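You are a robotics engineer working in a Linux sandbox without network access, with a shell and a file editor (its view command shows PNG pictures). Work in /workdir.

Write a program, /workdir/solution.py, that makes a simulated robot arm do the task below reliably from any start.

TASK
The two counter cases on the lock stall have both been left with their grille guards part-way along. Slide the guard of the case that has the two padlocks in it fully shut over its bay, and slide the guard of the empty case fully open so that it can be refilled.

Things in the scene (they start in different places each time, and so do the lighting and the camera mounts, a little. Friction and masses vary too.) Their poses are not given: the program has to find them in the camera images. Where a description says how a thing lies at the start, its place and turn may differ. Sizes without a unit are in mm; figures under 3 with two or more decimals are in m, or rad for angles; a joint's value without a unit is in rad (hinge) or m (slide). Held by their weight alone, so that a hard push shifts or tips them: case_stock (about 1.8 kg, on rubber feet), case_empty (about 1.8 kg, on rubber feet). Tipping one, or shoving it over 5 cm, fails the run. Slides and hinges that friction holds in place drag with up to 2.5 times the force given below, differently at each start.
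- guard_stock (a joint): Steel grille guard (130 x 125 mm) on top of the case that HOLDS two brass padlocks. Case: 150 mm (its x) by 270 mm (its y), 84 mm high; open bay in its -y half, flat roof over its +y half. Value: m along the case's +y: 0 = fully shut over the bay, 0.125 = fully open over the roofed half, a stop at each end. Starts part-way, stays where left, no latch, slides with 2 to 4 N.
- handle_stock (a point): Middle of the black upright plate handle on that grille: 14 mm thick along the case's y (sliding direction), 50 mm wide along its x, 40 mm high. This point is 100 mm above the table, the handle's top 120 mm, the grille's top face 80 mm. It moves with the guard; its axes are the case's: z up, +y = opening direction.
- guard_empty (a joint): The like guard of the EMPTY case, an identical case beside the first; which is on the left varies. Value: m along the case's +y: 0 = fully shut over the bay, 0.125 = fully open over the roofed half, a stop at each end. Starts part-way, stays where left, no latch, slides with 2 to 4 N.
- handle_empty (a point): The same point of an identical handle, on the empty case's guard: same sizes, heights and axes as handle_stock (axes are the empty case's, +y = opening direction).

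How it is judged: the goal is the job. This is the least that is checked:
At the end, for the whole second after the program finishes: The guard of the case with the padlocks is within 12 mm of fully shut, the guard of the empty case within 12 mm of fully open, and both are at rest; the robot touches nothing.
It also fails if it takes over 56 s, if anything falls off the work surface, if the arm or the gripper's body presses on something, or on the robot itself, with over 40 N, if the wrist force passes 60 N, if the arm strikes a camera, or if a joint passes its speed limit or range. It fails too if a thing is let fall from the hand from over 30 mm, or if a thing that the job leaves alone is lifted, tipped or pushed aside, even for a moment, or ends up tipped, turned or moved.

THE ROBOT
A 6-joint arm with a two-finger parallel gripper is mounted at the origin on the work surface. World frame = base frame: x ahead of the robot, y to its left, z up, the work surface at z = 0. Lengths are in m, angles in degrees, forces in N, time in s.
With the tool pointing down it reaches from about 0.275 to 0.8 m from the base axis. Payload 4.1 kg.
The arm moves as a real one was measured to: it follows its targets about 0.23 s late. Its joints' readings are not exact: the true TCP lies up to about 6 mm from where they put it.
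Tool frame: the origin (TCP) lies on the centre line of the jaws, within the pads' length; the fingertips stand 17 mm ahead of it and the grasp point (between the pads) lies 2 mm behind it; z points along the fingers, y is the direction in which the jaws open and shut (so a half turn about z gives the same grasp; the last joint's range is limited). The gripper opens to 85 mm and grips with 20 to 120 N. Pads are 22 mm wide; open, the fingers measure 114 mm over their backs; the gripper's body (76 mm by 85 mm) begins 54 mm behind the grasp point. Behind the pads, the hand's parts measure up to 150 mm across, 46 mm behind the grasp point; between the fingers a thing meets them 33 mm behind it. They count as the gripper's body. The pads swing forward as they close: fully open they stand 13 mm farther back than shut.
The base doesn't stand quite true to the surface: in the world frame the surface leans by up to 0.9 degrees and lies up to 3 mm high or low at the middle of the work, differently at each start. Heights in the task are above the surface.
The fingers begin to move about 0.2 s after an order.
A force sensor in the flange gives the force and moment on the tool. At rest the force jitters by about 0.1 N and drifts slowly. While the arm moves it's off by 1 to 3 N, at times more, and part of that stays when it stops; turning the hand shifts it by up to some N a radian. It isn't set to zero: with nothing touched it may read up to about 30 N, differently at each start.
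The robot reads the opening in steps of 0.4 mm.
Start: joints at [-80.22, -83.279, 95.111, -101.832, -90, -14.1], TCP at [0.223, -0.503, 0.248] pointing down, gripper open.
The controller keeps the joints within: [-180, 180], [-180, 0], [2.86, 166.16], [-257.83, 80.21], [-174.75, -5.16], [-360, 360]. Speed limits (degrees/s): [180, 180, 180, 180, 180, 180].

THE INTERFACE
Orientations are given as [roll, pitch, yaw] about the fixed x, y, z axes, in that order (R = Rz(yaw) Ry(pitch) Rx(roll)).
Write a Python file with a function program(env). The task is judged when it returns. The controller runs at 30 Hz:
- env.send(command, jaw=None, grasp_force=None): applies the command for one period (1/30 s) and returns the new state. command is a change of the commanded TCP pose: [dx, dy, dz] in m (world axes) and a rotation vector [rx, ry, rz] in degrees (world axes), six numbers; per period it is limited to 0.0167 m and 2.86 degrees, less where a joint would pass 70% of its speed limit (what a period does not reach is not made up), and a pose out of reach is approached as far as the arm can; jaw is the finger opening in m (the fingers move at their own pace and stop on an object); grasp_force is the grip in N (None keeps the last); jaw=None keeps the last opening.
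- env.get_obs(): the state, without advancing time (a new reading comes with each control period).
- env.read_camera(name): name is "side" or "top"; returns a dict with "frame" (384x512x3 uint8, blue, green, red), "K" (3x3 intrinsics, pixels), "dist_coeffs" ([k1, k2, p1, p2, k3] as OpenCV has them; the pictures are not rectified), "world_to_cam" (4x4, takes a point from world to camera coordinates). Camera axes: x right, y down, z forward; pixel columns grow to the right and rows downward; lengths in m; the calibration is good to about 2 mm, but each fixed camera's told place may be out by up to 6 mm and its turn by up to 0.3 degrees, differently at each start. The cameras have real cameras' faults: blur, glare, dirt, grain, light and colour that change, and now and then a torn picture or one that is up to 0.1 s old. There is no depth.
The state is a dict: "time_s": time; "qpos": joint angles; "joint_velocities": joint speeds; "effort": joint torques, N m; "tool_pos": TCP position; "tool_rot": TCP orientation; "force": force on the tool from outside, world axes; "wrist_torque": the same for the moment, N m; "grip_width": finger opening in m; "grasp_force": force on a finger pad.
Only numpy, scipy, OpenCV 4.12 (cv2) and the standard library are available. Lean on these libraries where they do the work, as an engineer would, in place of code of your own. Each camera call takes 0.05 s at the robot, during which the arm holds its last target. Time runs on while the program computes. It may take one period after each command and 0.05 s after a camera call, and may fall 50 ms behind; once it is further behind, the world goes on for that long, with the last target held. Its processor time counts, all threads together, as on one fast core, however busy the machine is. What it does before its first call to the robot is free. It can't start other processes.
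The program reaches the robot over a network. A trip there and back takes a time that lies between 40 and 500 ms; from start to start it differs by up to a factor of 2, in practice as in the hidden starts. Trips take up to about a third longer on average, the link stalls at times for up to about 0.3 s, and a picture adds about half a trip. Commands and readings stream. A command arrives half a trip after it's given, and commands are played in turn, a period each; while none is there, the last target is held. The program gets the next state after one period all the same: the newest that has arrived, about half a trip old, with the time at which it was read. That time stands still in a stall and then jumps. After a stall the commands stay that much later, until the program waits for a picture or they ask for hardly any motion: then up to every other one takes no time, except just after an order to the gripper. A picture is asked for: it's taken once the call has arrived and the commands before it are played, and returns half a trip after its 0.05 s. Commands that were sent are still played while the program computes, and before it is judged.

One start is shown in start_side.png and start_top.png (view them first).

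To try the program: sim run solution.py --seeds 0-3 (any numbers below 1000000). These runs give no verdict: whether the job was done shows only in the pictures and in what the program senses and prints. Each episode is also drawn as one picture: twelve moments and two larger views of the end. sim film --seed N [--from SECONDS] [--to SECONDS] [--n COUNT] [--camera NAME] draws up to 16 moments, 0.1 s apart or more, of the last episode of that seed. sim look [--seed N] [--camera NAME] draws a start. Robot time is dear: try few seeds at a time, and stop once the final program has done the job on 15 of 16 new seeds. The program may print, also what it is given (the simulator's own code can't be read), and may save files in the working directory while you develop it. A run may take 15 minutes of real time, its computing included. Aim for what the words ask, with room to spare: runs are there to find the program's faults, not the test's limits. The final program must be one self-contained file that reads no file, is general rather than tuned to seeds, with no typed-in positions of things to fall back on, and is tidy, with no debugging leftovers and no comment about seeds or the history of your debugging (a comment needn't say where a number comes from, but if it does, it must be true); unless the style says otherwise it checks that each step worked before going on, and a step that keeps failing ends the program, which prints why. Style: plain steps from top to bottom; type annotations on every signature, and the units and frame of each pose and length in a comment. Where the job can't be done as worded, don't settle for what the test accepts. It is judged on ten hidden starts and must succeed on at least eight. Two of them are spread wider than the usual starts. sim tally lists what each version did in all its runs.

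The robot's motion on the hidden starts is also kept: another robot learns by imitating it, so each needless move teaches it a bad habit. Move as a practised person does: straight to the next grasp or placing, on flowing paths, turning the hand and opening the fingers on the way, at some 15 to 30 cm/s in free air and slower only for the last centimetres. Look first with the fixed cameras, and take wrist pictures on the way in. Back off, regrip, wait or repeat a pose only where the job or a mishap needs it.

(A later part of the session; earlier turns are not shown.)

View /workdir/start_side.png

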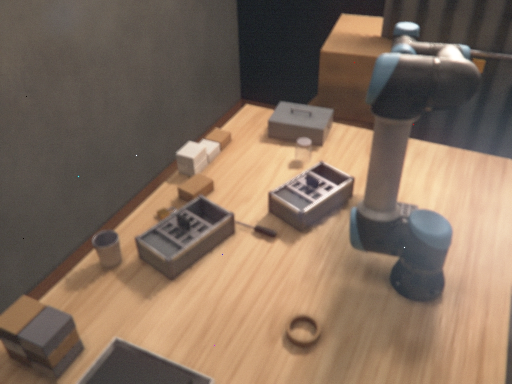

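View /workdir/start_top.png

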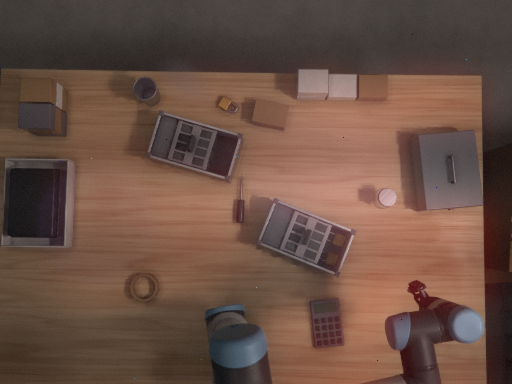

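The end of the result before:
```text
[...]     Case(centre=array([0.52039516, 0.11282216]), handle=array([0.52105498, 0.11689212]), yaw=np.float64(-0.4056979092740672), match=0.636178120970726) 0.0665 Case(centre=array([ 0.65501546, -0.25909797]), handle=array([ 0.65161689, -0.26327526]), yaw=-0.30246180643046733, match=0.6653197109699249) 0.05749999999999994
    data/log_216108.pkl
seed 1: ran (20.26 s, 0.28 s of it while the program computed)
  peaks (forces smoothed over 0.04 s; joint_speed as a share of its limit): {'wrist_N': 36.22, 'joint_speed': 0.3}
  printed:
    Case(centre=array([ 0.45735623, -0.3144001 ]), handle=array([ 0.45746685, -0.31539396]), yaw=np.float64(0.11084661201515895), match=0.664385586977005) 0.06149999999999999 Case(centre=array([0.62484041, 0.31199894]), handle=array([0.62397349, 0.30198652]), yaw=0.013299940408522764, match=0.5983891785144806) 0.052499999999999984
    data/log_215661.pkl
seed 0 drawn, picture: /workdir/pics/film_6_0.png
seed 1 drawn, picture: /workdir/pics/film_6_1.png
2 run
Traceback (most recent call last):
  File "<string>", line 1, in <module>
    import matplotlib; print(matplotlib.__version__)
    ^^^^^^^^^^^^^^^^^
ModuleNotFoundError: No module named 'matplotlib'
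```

```bash
cd /workdir; cat > an.py <<'E'
import pickle,sys,numpy as np
for f in sys.argv[1:]:
    log,marks,_=pickle.load(open(f,'rb'))
    for i,way,dist in marks:
        print(f,'dist',dist); p0=log[i]['cmd'];f0=log[i+12]['force'];lat=np.cross(way,[0,0,1])
        for k in list(range(0,8,4))+list(range(8,36))+list(range(36,175,4)):
            if i+k>=len(log):break
            o=log[i+k];F=o['force']-f0;p=(o['tool_pos']-p0)*1e3
            print(k,'t%.2f c%.1f p%.1f %.1f %.1f F %.1f %.1f %.1f w%.1f g%.1f'%(o['time_s'],(o['cmd']-p0)@way*1e3,p@way,p@lat,p[2],F@way,F@lat,F[2],o['grip_width']*1e3,o['grasp_force']))
E
python3 an.py data/log_216108.pkl data/log_215661.pkl
```

View /workdir/pics/film_6_1.png

```text
data/log_216108.pkl dist 0.06750000000000006
0 t3.58 c0.0 p-0.8 -0.6 13.2 F -0.1 0.4 -0.6 w85.3 g0.0
4 t3.72 c0.0 p-0.3 -0.2 5.3 F -0.1 0.1 -0.7 w85.3 g0.0
8 t3.85 c0.0 p-0.1 -0.1 1.8 F -0.2 0.4 -0.2 w83.0 g0.0
9 t3.88 c0.0 p-0.1 -0.1 1.5 F -0.1 0.4 -0.2 w79.8 g0.0
10 t3.91 c0.0 p-0.0 -0.0 1.1 F 0.1 0.4 -0.4 w75.4 g0.0
11 t3.95 c0.0 p-0.0 -0.0 0.8 F 0.1 0.0 -0.3 w69.9 g0.0
12 t3.98 c0.0 p-0.0 -0.0 0.6 F 0.0 0.0 0.0 w65.2 g0.0
13 t4.01 c0.0 p-0.0 0.0 0.5 F 0.3 0.0 -0.1 w61.6 g0.0
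14 t4.05 c0.0 p-0.0 -0.0 0.3 F 0.2 0.0 -0.2 w55.3 g0.0
15 t4.08 c0.0 p-0.0 -0.0 0.3 F 0.2 -0.0 0.0 w51.7 g0.0
16 t4.12 c0.0 p-0.0 -0.0 0.2 F 0.0 0.2 -0.1 w45.4 g0.0
17 t4.14 c0.0 p-0.0 0.0 0.2 F -0.0 -0.0 -0.2 w41.5 g0.0
18 t4.18 c0.0 p-0.0 -0.0 0.1 F 0.1 0.1 -0.2 w34.8 g0.0
19 t4.21 c0.0 p-0.0 0.0 0.1 F 0.2 0.1 -0.1 w30.8 g0.0
20 t4.25 c0.0 p-0.0 0.0 0.1 F 0.3 0.2 0.0 w24.1 g0.0
21 t4.28 c0.0 p-0.0 0.0 0.1 F 0.3 0.2 -0.3 w19.0 g0.0
22 t4.32 c0.0 p0.0 0.0 0.1 F 9.4 -0.6 5.7 w13.8 g14.1
23 t4.34 c0.0 p0.0 0.0 0.1 F 0.5 -0.9 1.0 w13.4 g32.4
24 t4.38 c0.0 p0.1 0.0 0.1 F 0.5 -0.7 1.1 w13.4 g32.5
25 t4.42 c0.0 p0.1 0.0 0.1 F 0.6 -0.7 1.1 w13.4 g32.5
26 t4.45 c0.0 p0.1 0.0 0.1 F 0.5 -0.8 1.0 w13.4 g32.5
27 t4.48 c0.0 p0.1 0.0 0.1 F 0.5 -0.9 1.1 w13.4 g32.5
28 t4.51 c0.0 p0.1 0.0 0.1 F 0.4 -0.8 1.0 w13.4 g32.5
29 t4.55 c0.0 p0.1 0.0 0.1 F 0.6 -0.8 1.2 w13.4 g32.5
30 t4.58 c0.0 p0.0 0.0 0.1 F 0.6 -0.8 1.1 w13.4 g32.5
31 t4.62 c0.0 p0.1 0.0 0.1 F 0.3 -0.9 1.0 w13.4 g32.5
32 t4.65 c0.0 p0.1 0.0 0.1 F 0.6 -0.8 1.1 w13.4 g32.5
33 t4.67 c0.0 p0.1 0.0 0.1 F 0.6 -0.9 0.9 w13.4 g32.5
34 t4.71 c0.0 p0.1 0.0 0.1 F 0.4 -0.9 1.1 w13.4 g32.5
35 t4.75 c0.0 p0.1 0.0 0.1 F 0.3 -0.8 1.3 w13.4 g32.5
36 t4.78 c0.0 p0.1 0.0 0.1 F 0.5 -0.9 1.0 w13.4 g32.5
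40 t4.92 c0.0 p0.1 0.0 0.1 F 0.6 -0.8 1.2 w13.4 g32.5
44 t5.05 c0.0 p0.1 0.0 0.1 F 0.4 -1.0 1.2 w13.4 g32.5
48 t5.18 c3.0 p0.1 0.0 0.1 F 0.6 -0.8 1.0 w13.4 g32.5
52 t5.32 c14.8 p0.2 0.0 0.1 F -4.1 -0.5 0.2 w13.4 g32.4
56 t5.44 c30.7 p3.3 0.0 0.1 F -5.3 -0.8 1.4 w13.4 g32.6
60 t5.58 c43.4 p13.1 0.0 0.2 F -5.2 -2.6 2.5 w13.4 g32.8
64 t5.71 c51.7 p25.1 0.0 0.2 F -5.3 -2.7 3.9 w13.4 g32.9
68 t5.85 c55.5 p38.0 0.0 0.3 F -4.4 -4.1 4.1 w13.4 g33.0
72 t5.97 c57.1 p46.6 -0.0 0.4 F -4.4 -4.3 5.4 w13.4 g33.1
76 t6.11 c58.7 p52.2 -0.0 0.4 F -3.9 -4.6 4.9 w13.4 g33.1
80 t6.25 c60.3 p55.4 -0.0 0.4 F -4.5 -4.6 5.1 w13.4 g33.1
84 t6.38 c61.9 p57.3 -0.0 0.5 F -4.0 -4.2 5.1 w13.4 g33.1
88 t6.52 c63.5 p59.2 -0.0 0.5 F -4.7 -5.0 5.5 w13.4 g33.2
92 t6.65 c65.1 p60.9 -0.0 0.5 F -4.3 -4.7 5.5 w13.4 g33.2
96 t6.78 c66.7 p62.5 -0.1 0.5 F -4.4 -5.4 5.7 w13.4 g33.2
100 t6.92 c68.3 p64.1 -0.0 0.5 F -4.3 -5.6 6.2 w13.4 g33.2
104 t7.05 c69.9 p65.7 -0.1 0.5 F -4.7 -5.2 6.2 w13.4 g33.3
108 t7.17 c71.5 p67.2 -0.0 0.5 F -4.0 -5.7 6.4 w13.4 g33.3
112 t7.32 c73.1 p68.8 -0.1 0.5 F -8.5 -5.0 5.6 w13.4 g33.3
116 t7.44 c74.7 p69.3 0.0 0.5 F -13.0 -3.0 4.0 w13.4 g33.3
120 t7.58 c76.3 p70.8 0.2 0.6 F -12.7 0.1 3.1 w13.4 g32.7
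124 t7.72 c77.9 p72.5 0.3 0.6 F -12.6 0.7 3.0 w13.4 g32.6
128 t7.85 c79.5 p74.1 0.3 0.6 F -13.0 0.8 3.4 w13.4 g32.6
132 t7.97 c79.5 p75.6 0.3 0.6 F -13.5 0.4 3.3 w13.4 g32.6
136 t8.11 c79.5 p76.9 0.3 0.6 F -13.0 0.7 3.6 w13.4 g32.6
140 t8.25 c79.5 p77.5 0.3 0.6 F -13.5 0.5 3.9 w13.4 g32.6
144 t8.38 c79.5 p77.7 0.3 0.6 F -13.4 0.2 3.8 w13.4 g32.6
148 t8.52 c79.5 p77.7 0.3 0.6 F -13.5 0.3 3.7 w13.4 g32.6
152 t8.64 c79.5 p77.7 0.3 0.6 F -11.4 1.0 -1.1 w14.2 g7.4
156 t8.78 c79.5 p79.4 0.0 0.0 F -0.0 0.8 -0.4 w33.2 g0.0
160 t8.92 c79.5 p79.5 0.0 -0.0 F -0.2 0.3 -0.3 w54.1 g0.0
164 t9.05 c79.5 p79.5 0.0 0.0 F -0.3 0.4 -0.4 w73.1 g0.0
168 t9.18 c79.5 p79.5 0.0 0.0 F -0.2 0.2 -0.3 w84.9 g0.0
172 t9.32 c80.1 p79.5 -0.0 0.8 F -0.0 0.4 -0.7 w84.9 g0.0
data/log_216108.pkl dist 0.0665
0 t11.54 c0.0 p0.8 -1.2 16.0 F 0.5 0.4 -0.5 w84.9 g0.0
4 t11.68 c0.0 p0.3 -0.4 7.3 F 0.9 0.6 0.4 w84.9 g0.0
8 t11.82 c0.0 p0.1 -0.1 2.5 F 0.4 0.7 0.1 w84.9 g0.0
9 t11.84 c0.0 p0.1 -0.1 2.1 F 0.5 0.6 0.1 w84.5 g0.0
10 t11.88 c0.0 p0.1 -0.1 1.5 F 0.5 0.6 0.0 w79.4 g0.0
11 t11.92 c0.0 p0.1 -0.1 1.1 F -0.0 0.1 0.4 w75.1 g0.0
12 t11.95 c0.0 p0.0 -0.0 0.8 F 0.0 0.0 0.0 w70.3 g0.0
13 t11.97 c0.0 p0.0 -0.0 0.7 F 0.3 0.2 0.1 w67.2 g0.0
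14 t12.02 c0.0 p0.0 -0.0 0.5 F 0.3 0.4 -0.0 w60.8 g0.0
15 t12.05 c0.0 p0.0 -0.0 0.4 F 0.3 0.6 0.0 w56.1 g0.0
16 t12.08 c0.0 p0.0 -0.0 0.3 F 0.2 0.5 0.3 w51.0 g0.0
17 t12.12 c0.0 p0.0 -0.0 0.2 F 0.1 0.3 0.2 w46.2 g0.0
18 t12.15 c0.0 p0.0 -0.0 0.2 F 0.1 0.3 0.2 w40.7 g0.0
19 t12.18 c0.0 p0.0 -0.0 0.1 F 0.1 0.5 0.2 w35.5 g0.0
20 t12.22 c0.0 p0.0 -0.0 0.1 F 0.1 0.7 0.2 w30.4 g0.0
21 t12.24 c0.0 p0.0 -0.0 0.1 F 0.1 0.5 0.1 w26.5 g0.0
22 t12.28 c0.0 p-0.0 -0.0 0.1 F 0.2 0.5 0.2 w19.8 g0.0
23 t12.32 c0.0 p0.0 -0.0 0.0 F 6.0 1.7 3.7 w14.6 g5.0
24 t12.35 c0.0 p0.1 -0.0 0.1 F 2.7 2.1 2.9 w13.4 g33.1
25 t12.38 c0.0 p0.0 -0.0 0.1 F 2.4 2.2 2.8 w13.4 g33.2
26 t12.42 c0.0 p0.1 -0.1 0.1 F 2.6 2.2 2.6 w13.4 g33.2
27 t12.45 c0.0 p0.1 -0.0 0.1 F 2.7 2.2 2.8 w13.4 g33.2
28 t12.48 c0.0 p0.1 -0.0 0.1 F 2.5 2.1 2.9 w13.4 g33.2
29 t12.51 c0.0 p0.0 -0.0 0.1 F 2.4 2.2 2.8 w13.4 g33.2
30 t12.54 c0.0 p0.1 -0.0 0.1 F 2.6 2.1 2.8 w13.4 g33.2
31 t12.58 c0.0 p0.0 -0.0 0.1 F 2.5 2.1 2.8 w13.4 g33.2
32 t12.62 c0.0 p0.1 -0.1 0.1 F 2.5 2.1 2.9 w13.4 g33.2
33 t12.65 c0.0 p0.0 -0.0 0.1 F 2.5 2.1 3.0 w13.4 g33.2
34 t12.68 c0.0 p0.1 -0.0 0.1 F 2.5 2.1 2.8 w13.4 g33.2
35 t12.72 c0.0 p0.0 -0.0 0.1 F 2.5 2.3 2.7 w13.4 g33.2
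36 t12.74 c0.0 p0.1 -0.0 0.1 F 2.6 2.1 3.0 w13.4 g33.2
40 t12.88 c0.0 p0.0 -0.0 0.1 F 2.5 2.1 3.0 w13.4 g33.2
44 t13.01 c0.0 p0.1 -0.0 0.1 F 2.6 2.0 3.0 w13.4 g33.2
48 t13.14 c3.0 p0.1 -0.0 0.1 F 2.5 2.1 3.0 w13.4 g33.2
52 t13.28 c14.5 p0.2 -0.1 0.1 F -2.1 0.6 0.4 w13.4 g32.8
56 t13.42 c30.1 p3.4 0.0 0.0 F -6.0 -0.2 -1.8 w13.4 g32.5
60 t13.55 c42.6 p12.8 -0.0 -0.0 F -5.8 -0.3 -3.9 w13.4 g32.3
64 t13.68 c50.7 p24.8 -0.0 -0.2 F -5.4 -1.1 -5.4 w13.4 g32.0
68 t13.82 c54.5 p37.6 0.0 -0.3 F -4.0 -1.9 -8.2 w13.4 g31.7
72 t13.94 c56.1 p46.0 0.0 -0.3 F -4.2 -2.3 -9.8 w13.4 g31.4
76 t14.08 c57.7 p51.7 -0.0 -0.3 F -4.9 -4.2 -9.6 w13.4 g31.4
80 t14.22 c59.3 p54.6 0.1 -0.4 F -4.7 -3.9 -9.9 w13.4 g31.4
84 t14.35 c60.9 p56.7 0.1 -0.4 F -4.8 -3.8 -10.1 w13.4 g31.3
88 t14.47 c62.5 p58.3 0.1 -0.4 F -4.7 -3.9 -10.1 w13.4 g31.3
92 t14.62 c64.1 p60.1 0.1 -0.4 F -4.5 -3.7 -10.4 w13.4 g31.3
96 t14.74 c65.7 p61.6 0.2 -0.5 F -4.7 -3.4 -10.8 w13.4 g31.3
100 t14.88 c67.3 p63.3 0.2 -0.5 F -4.5 -3.5 -10.9 w13.4 g31.3
104 t15.02 c68.9 p64.9 0.2 -0.5 F -4.6 -3.0 -11.0 w13.4 g31.2
108 t15.15 c70.5 p66.5 0.2 -0.5 F -4.6 -2.4 -10.8 w13.4 g31.2
112 t15.28 c72.1 p68.1 0.3 -0.5 F -6.5 -1.3 -10.2 w13.4 g31.3
116 t15.41 c73.7 p69.4 0.5 -0.5 F -7.2 0.2 -9.3 w13.4 g31.4
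120 t15.55 c75.3 p71.0 0.5 -0.6 F -6.9 0.6 -9.8 w13.4 g31.4
124 t15.68 c76.9 p72.5 0.5 -0.6 F -7.8 -0.0 -9.7 w13.4 g31.4
128 t15.82 c78.5 p74.2 0.6 -0.6 F -7.5 0.7 -9.8 w13.4 g31.3
132 t15.94 c78.5 p75.8 0.5 -0.6 F -7.9 1.0 -10.1 w13.4 g31.3
136 t16.07 c78.5 p77.1 0.6 -0.6 F -7.3 0.8 -9.8 w13.4 g31.3
140 t16.22 c78.5 p77.7 0.6 -0.6 F -7.2 0.9 -10.0 w13.4 g31.3
144 t16.35 c78.5 p77.9 0.6 -0.6 F -7.2 1.0 -9.9 w13.4 g31.3
148 t16.40 c78.5 p77.9 0.6 -0.6 F -7.0 1.1 -10.0 w13.4 g31.3
152 t16.61 c78.5 p78.0 0.6 -0.6 F -7.1 0.6 -9.0 w14.2 g4.6
156 t16.75 c78.5 p78.5 0.0 -0.0 F -0.2 1.4 0.1 w34.4 g0.0
160 t16.88 c78.5 p78.5 -0.0 0.0 F -0.1 1.0 0.0 w54.1 g0.0
164 t17.02 c78.5 p78.5 -0.0 0.0 F -0.2 1.1 -0.1 w73.1 g0.0
168 t17.14 c78.5 p78.5 -0.0 0.0 F -0.2 1.1 -0.0 w84.9 g0.0
172 t17.28 c78.5 p78.5 0.0 0.9 F -0.1 0.9 -0.4 w84.9 g0.0
data/log_215661.pkl dist 0.06149999999999999
0 t3.09 c0.0 p0.9 1.0 16.4 F -0.0 0.5 -1.3 w85.3 g0.0
4 t3.23 c0.0 p0.3 0.4 7.5 F 0.1 -0.5 -0.7 w85.3 g0.0
8 t3.36 c0.0 p0.1 0.1 2.8 F -0.0 0.9 -0.4 w85.3 g0.0
9 t3.38 c0.0 p0.1 0.1 2.2 F 0.4 0.5 -0.3 w85.3 g0.0
10 t3.42 c0.0 p0.0 0.1 1.6 F -0.2 0.0 -0.0 w81.0 g0.0
11 t3.46 c0.0 p0.0 0.1 1.2 F 0.3 0.4 0.3 w76.6 g0.0
12 t3.48 c0.0 p0.0 0.0 1.0 F 0.0 0.0 0.0 w73.1 g0.0
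13 t3.52 c0.0 p0.0 0.0 0.7 F -0.0 0.2 -0.1 w67.5 g0.0
14 t3.56 c0.0 p0.0 0.0 0.5 F 0.1 -0.1 -0.3 w62.8 g0.0
15 t3.58 c0.0 p0.0 0.0 0.4 F -0.1 0.1 -0.5 w58.9 g0.0
16 t3.62 c0.0 p-0.0 0.0 0.3 F 0.1 -0.2 -0.4 w52.9 g0.0
17 t3.66 c0.0 p-0.0 0.0 0.2 F 0.1 0.0 -0.4 w47.8 g0.0
18 t3.69 c0.0 p-0.0 0.0 0.2 F 0.1 0.0 -0.3 w42.7 g0.0
19 t3.73 c0.0 p0.0 0.0 0.1 F 8.8 2.8 3.5 w37.5 g4.2
20 t3.76 c0.0 p0.5 0.1 0.4 F 4.9 3.1 3.2 w32.4 g2.4
21 t3.79 c0.0 p0.7 0.2 0.5 F 4.4 3.3 3.0 w26.9 g2.4
22 t3.83 c0.0 p0.7 0.2 0.5 F 4.5 3.6 2.5 w21.7 g2.4
23 t3.85 c0.0 p0.7 0.2 0.5 F 4.5 4.2 2.4 w17.4 g3.0
24 t3.89 c0.0 p0.6 0.2 0.5 F 2.3 5.1 5.8 w16.6 g28.0
25 t3.92 c0.0 p0.6 0.2 0.5 F 2.5 5.0 5.7 w16.6 g28.0
26 t3.96 c0.0 p0.6 0.2 0.5 F 2.3 5.1 5.6 w16.6 g28.0
27 t3.99 c0.0 p0.6 0.2 0.5 F 2.4 5.1 5.6 w16.6 g28.0
28 t4.03 c0.0 p0.6 0.2 0.5 F 2.5 5.4 5.7 w16.6 g28.0
29 t4.06 c0.0 p0.6 0.2 0.5 F 2.3 5.0 5.7 w16.6 g28.0
30 t4.09 c0.0 p0.6 0.2 0.5 F 2.2 5.1 5.6 w16.6 g28.0
31 t4.12 c0.0 p0.6 0.2 0.5 F 2.4 5.2 5.6 w16.6 g28.0
32 t4.16 c0.0 p0.6 0.2 0.5 F 2.4 5.2 5.7 w16.6 g28.0
33 t4.18 c0.0 p0.6 0.2 0.5 F 2.4 5.1 5.7 w16.6 g28.0
34 t4.22 c0.0 p0.6 0.2 0.5 F 2.3 5.1 5.6 w16.6 g28.0
35 t4.26 c0.0 p0.6 0.2 0.5 F 2.4 5.1 5.7 w16.6 g28.0
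36 t4.29 c0.0 p0.6 0.2 0.5 F 2.3 5.1 5.6 w16.6 g28.0
40 t4.42 c0.0 p0.6 0.2 0.5 F 2.5 5.1 5.7 w16.6 g28.0
44 t4.56 c0.0 p0.6 0.2 0.5 F 2.2 5.2 5.6 w16.6 g28.0
48 t4.69 c2.9 p0.6 0.2 0.5 F 2.4 5.2 5.7 w16.6 g28.0
52 t4.83 c14.1 p0.7 0.2 0.5 F 1.4 5.3 6.0 w16.6 g28.0
56 t4.95 c29.1 p1.7 0.3 0.5 F -4.7 8.0 10.2 w16.6 g28.3
60 t5.08 c40.2 p8.2 0.3 0.5 F -5.9 9.2 10.4 w16.6 g28.2
64 t5.22 c47.1 p20.4 0.3 0.5 F -5.7 9.2 10.3 w16.6 g28.3
68 t5.36 c49.9 p32.1 0.3 0.5 F -3.8 9.8 10.8 w16.6 g28.4
72 t5.49 c51.5 p41.2 0.4 0.6 F -4.4 9.5 11.7 w16.6 g28.6
76 t5.62 c53.1 p46.8 0.4 0.6 F -4.7 10.2 12.1 w16.6 g28.6
80 t5.76 c54.7 p49.9 0.4 0.6 F -4.6 9.8 12.1 w16.6 g28.6
84 t5.89 c56.3 p52.0 0.4 0.7 F -4.7 10.0 11.8 w16.6 g28.6
88 t6.02 c57.9 p53.7 0.4 0.7 F -4.9 10.1 11.9 w16.6 g28.6
92 t6.15 c59.5 p55.3 0.4 0.7 F -4.8 10.0 12.0 w16.6 g28.6
96 t6.29 c61.1 p57.0 0.4 0.7 F -4.9 10.2 12.0 w16.6 g28.6
100 t6.42 c62.7 p58.7 0.4 0.7 F -5.0 9.8 12.4 w16.6 g28.6
104 t6.56 c64.3 p60.3 0.4 0.7 F -4.8 9.6 12.2 w16.6 g28.6
108 t6.69 c65.9 p61.9 0.5 0.7 F -4.6 10.1 12.8 w16.6 g28.6
112 t6.83 c67.5 p63.5 0.4 0.7 F -4.9 10.0 12.3 w16.6 g28.6
116 t6.96 c69.1 p65.1 0.4 0.7 F -5.0 10.1 12.6 w16.6 g28.6
120 t7.09 c70.7 p66.7 0.5 0.7 F -4.5 10.1 12.4 w16.6 g28.6
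124 t7.22 c72.3 p68.3 0.5 0.7 F -4.1 10.4 12.2 w16.6 g28.6
128 t7.36 c73.5 p69.9 0.5 0.7 F -4.3 10.9 12.9 w16.6 g28.7
132 t7.49 c73.5 p71.5 0.5 0.8 F -4.6 10.6 12.8 w16.6 g28.7
136 t7.62 c73.5 p72.0 0.4 0.7 F -17.2 13.4 19.6 w16.6 g29.5
140 t7.76 c73.5 p72.2 0.3 0.7 F -21.4 14.3 22.2 w16.6 g29.8
144 t7.89 c73.5 p72.3 0.3 0.7 F -22.9 14.7 22.9 w16.6 g29.9
148 t8.03 c73.5 p72.3 0.3 0.7 F -23.6 15.0 23.1 w16.6 g29.9
152 t8.16 c73.5 p72.3 0.3 0.6 F -23.8 14.7 23.1 w16.6 g30.0
156 t8.29 c73.5 p73.5 -0.0 0.2 F -0.2 0.7 0.0 w34.8 g0.0
160 t8.43 c73.5 p73.5 -0.0 0.0 F 0.2 0.6 -0.2 w54.5 g0.0
164 t8.56 c73.5 p73.5 -0.0 0.0 F 0.2 0.5 -0.2 w73.5 g0.0
168 t8.69 c73.4 p73.5 -0.0 0.0 F 0.0 0.5 -0.2 w84.9 g0.0
172 t8.82 c72.2 p73.4 0.0 0.6 F 0.4 0.6 -0.4 w84.9 g0.0
data/log_215661.pkl dist 0.07250000000000001
0 t12.32 c0.0 p-1.5 -0.2 16.9 F -0.5 0.9 -0.9 w84.9 g0.0
4 t12.46 c0.0 p-0.5 -0.1 7.8 F 0.3 0.3 0.0 w84.9 g0.0
8 t12.59 c0.0 p-0.2 -0.1 2.9 F 0.8 0.6 -0.2 w84.9 g0.0
9 t12.62 c0.0 p-0.1 -0.0 2.2 F 0.4 0.3 -0.2 w84.9 g0.0
10 t12.66 c0.0 p-0.1 -0.0 1.7 F 0.3 0.0 0.0 w81.8 g0.0
11 t12.69 c0.0 p-0.1 -0.0 1.3 F 0.4 0.0 0.3 w77.4 g0.0
12 t12.72 c0.0 p-0.0 -0.0 1.0 F 0.0 0.0 0.0 w72.7 g0.0
13 t12.76 c0.0 p-0.0 -0.0 0.7 F 0.3 -0.2 0.2 w68.3 g0.0
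14 t12.79 c0.0 p-0.0 -0.0 0.6 F 0.2 -0.1 -0.1 w63.6 g0.0
15 t12.82 c0.0 p-0.0 -0.0 0.4 F 0.3 0.0 -0.1 w58.5 g0.0
16 t12.86 c0.0 p-0.0 0.0 0.3 F 0.2 0.0 -0.1 w53.7 g0.0
17 t12.89 c0.0 p-0.0 -0.0 0.2 F 0.1 0.4 -0.3 w48.6 g0.0
18 t12.93 c0.0 p-0.0 -0.0 0.2 F 0.0 0.3 -0.1 w43.5 g0.0
19 t12.96 c0.0 p-0.0 -0.0 0.1 F 0.2 0.3 -0.1 w38.3 g0.0
20 t12.99 c0.0 p-0.0 -0.0 0.1 F 0.1 0.4 -0.1 w33.2 g0.0
21 t13.03 c0.0 p-0.2 -0.0 0.1 F -4.1 -2.1 4.2 w27.7 g2.2
22 t13.06 c0.0 p-0.3 -0.1 0.1 F -4.5 -3.6 3.2 w22.5 g2.3
23 t13.09 c0.0 p-0.4 -0.1 0.1 F -3.5 -3.5 3.8 w17.0 g8.0
24 t13.12 c0.0 p-0.3 -0.1 0.2 F -3.7 -4.0 4.3 w16.2 g28.0
25 t13.16 c0.0 p-0.3 -0.1 0.2 F -3.9 -4.0 4.1 w16.2 g27.9
26 t13.19 c0.0 p-0.3 -0.1 0.2 F -3.9 -3.9 3.9 w16.2 g27.9
27 t13.22 c0.0 p-0.3 -0.1 0.2 F -3.9 -4.0 4.0 w16.2 g27.9
28 t13.26 c0.0 p-0.3 -0.1 0.2 F -3.8 -4.0 4.2 w16.2 g27.9
29 t13.29 c0.0 p-0.3 -0.1 0.2 F -3.9 -4.0 4.2 w16.2 g27.9
30 t13.32 c0.0 p-0.3 -0.1 0.2 F -3.9 -3.8 4.1 w16.2 g27.9
31 t13.35 c0.0 p-0.3 -0.1 0.2 F -3.8 -3.8 4.3 w16.2 g27.9
32 t13.39 c0.0 p-0.3 -0.1 0.2 F -3.9 -3.9 4.1 w16.2 g27.9
33 t13.43 c0.0 p-0.3 -0.1 0.2 F -3.9 -3.8 4.0 w16.2 g27.9
34 t13.46 c0.0 p-0.3 -0.1 0.2 F -3.8 -3.8 4.2 w16.2 g27.9
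35 t13.49 c0.0 p-0.3 -0.1 0.2 F -3.9 -3.9 4.2 w16.2 g27.9
36 t13.53 c0.0 p-0.3 -0.1 0.2 F -3.9 -3.9 4.1 w16.2 g27.9
40 t13.66 c0.0 p-0.3 -0.1 0.2 F -3.9 -4.0 4.2 w16.2 g27.9
44 t13.79 c0.0 p-0.3 -0.1 0.2 F -3.8 -3.8 4.1 w16.2 g27.9
48 t13.93 c2.9 p-0.3 -0.1 0.2 F -3.8 -4.0 4.1 w16.2 g27.9
52 t14.06 c14.0 p-0.2 -0.1 0.3 F -4.1 -3.9 4.1 w16.2 g28.0
56 t14.19 c29.5 p1.5 -0.1 0.2 F -5.0 -3.8 5.0 w16.2 g28.1
60 t14.32 c43.5 p8.3 -0.1 0.2 F -4.9 -5.2 4.6 w16.2 g28.1
64 t14.46 c53.4 p20.3 -0.0 0.3 F -3.9 -5.1 3.9 w16.2 g28.1
68 t14.59 c59.2 p33.6 0.1 0.3 F -4.0 -4.2 4.1 w16.2 g28.0
72 t14.72 c61.3 p45.2 0.1 0.3 F -4.5 -3.4 4.6 w16.2 g27.9
76 t14.85 c62.9 p53.0 0.1 0.4 F -3.8 -2.6 4.9 w16.2 g27.9
80 t14.99 c64.5 p58.2 0.1 0.4 F -4.6 -1.9 4.5 w16.2 g27.9
84 t15.12 c66.1 p60.9 0.1 0.4 F -4.9 -2.1 4.5 w16.2 g28.0
88 t15.26 c67.7 p62.9 0.1 0.4 F -4.2 -1.6 3.5 w16.2 g28.0
92 t15.39 c69.3 p64.6 0.1 0.4 F -4.6 -1.6 4.1 w16.2 g28.0
96 t15.53 c70.9 p65.7 0.1 0.4 F -13.3 -4.4 6.6 w16.2 g28.7
100 t15.66 c72.5 p66.8 0.4 0.4 F -13.2 -1.1 4.6 w16.2 g27.7
104 t15.79 c74.1 p68.3 0.6 0.4 F -13.1 0.6 4.0 w16.2 g27.5
108 t15.93 c75.7 p69.9 0.7 0.4 F -12.9 0.9 3.9 w16.2 g27.3
112 t16.06 c77.3 p71.5 0.7 0.4 F -13.9 1.0 4.0 w16.2 g27.1
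116 t16.19 c78.9 p73.1 0.7 0.4 F -13.6 1.2 4.3 w16.2 g27.0
120 t16.32 c80.5 p74.6 0.7 0.4 F -13.2 1.5 4.4 w16.2 g26.8
124 t16.46 c82.1 p76.2 0.7 0.4 F -13.7 1.3 4.3 w16.2 g26.7
128 t16.58 c83.7 p77.7 0.7 0.4 F -13.7 1.2 4.4 w16.2 g26.5
132 t16.73 c84.5 p79.4 0.8 0.4 F -13.5 0.9 4.8 w15.8 g26.4
136 t16.86 c84.5 p81.0 0.7 0.4 F -13.6 1.3 4.4 w15.8 g26.3
140 t16.99 c84.5 p82.2 0.8 0.4 F -13.9 1.1 4.8 w15.8 g26.2
144 t17.12 c84.5 p82.7 0.7 0.4 F -13.6 0.7 5.0 w15.8 g27.2
148 t17.25 c84.5 p82.9 0.7 0.4 F -13.6 0.9 4.9 w15.8 g27.2
152 t17.39 c84.5 p82.9 0.7 0.4 F -13.8 1.0 4.9 w15.8 g27.2
156 t17.52 c84.5 p83.3 0.6 0.4 F -0.4 0.3 -0.4 w19.4 g0.0
160 t17.66 c84.5 p84.5 0.0 0.0 F -0.0 0.1 -0.6 w39.1 g0.0
164 t17.79 c84.5 p84.5 0.0 0.0 F 0.1 0.4 -0.6 w58.9 g0.0
168 t17.93 c84.5 p84.5 -0.0 0.0 F 0.0 0.2 -0.5 w77.4 g0.0
172 t18.05 c84.5 p84.5 0.0 -0.0 F 0.1 0.3 -0.4 w84.9 g0.0
```

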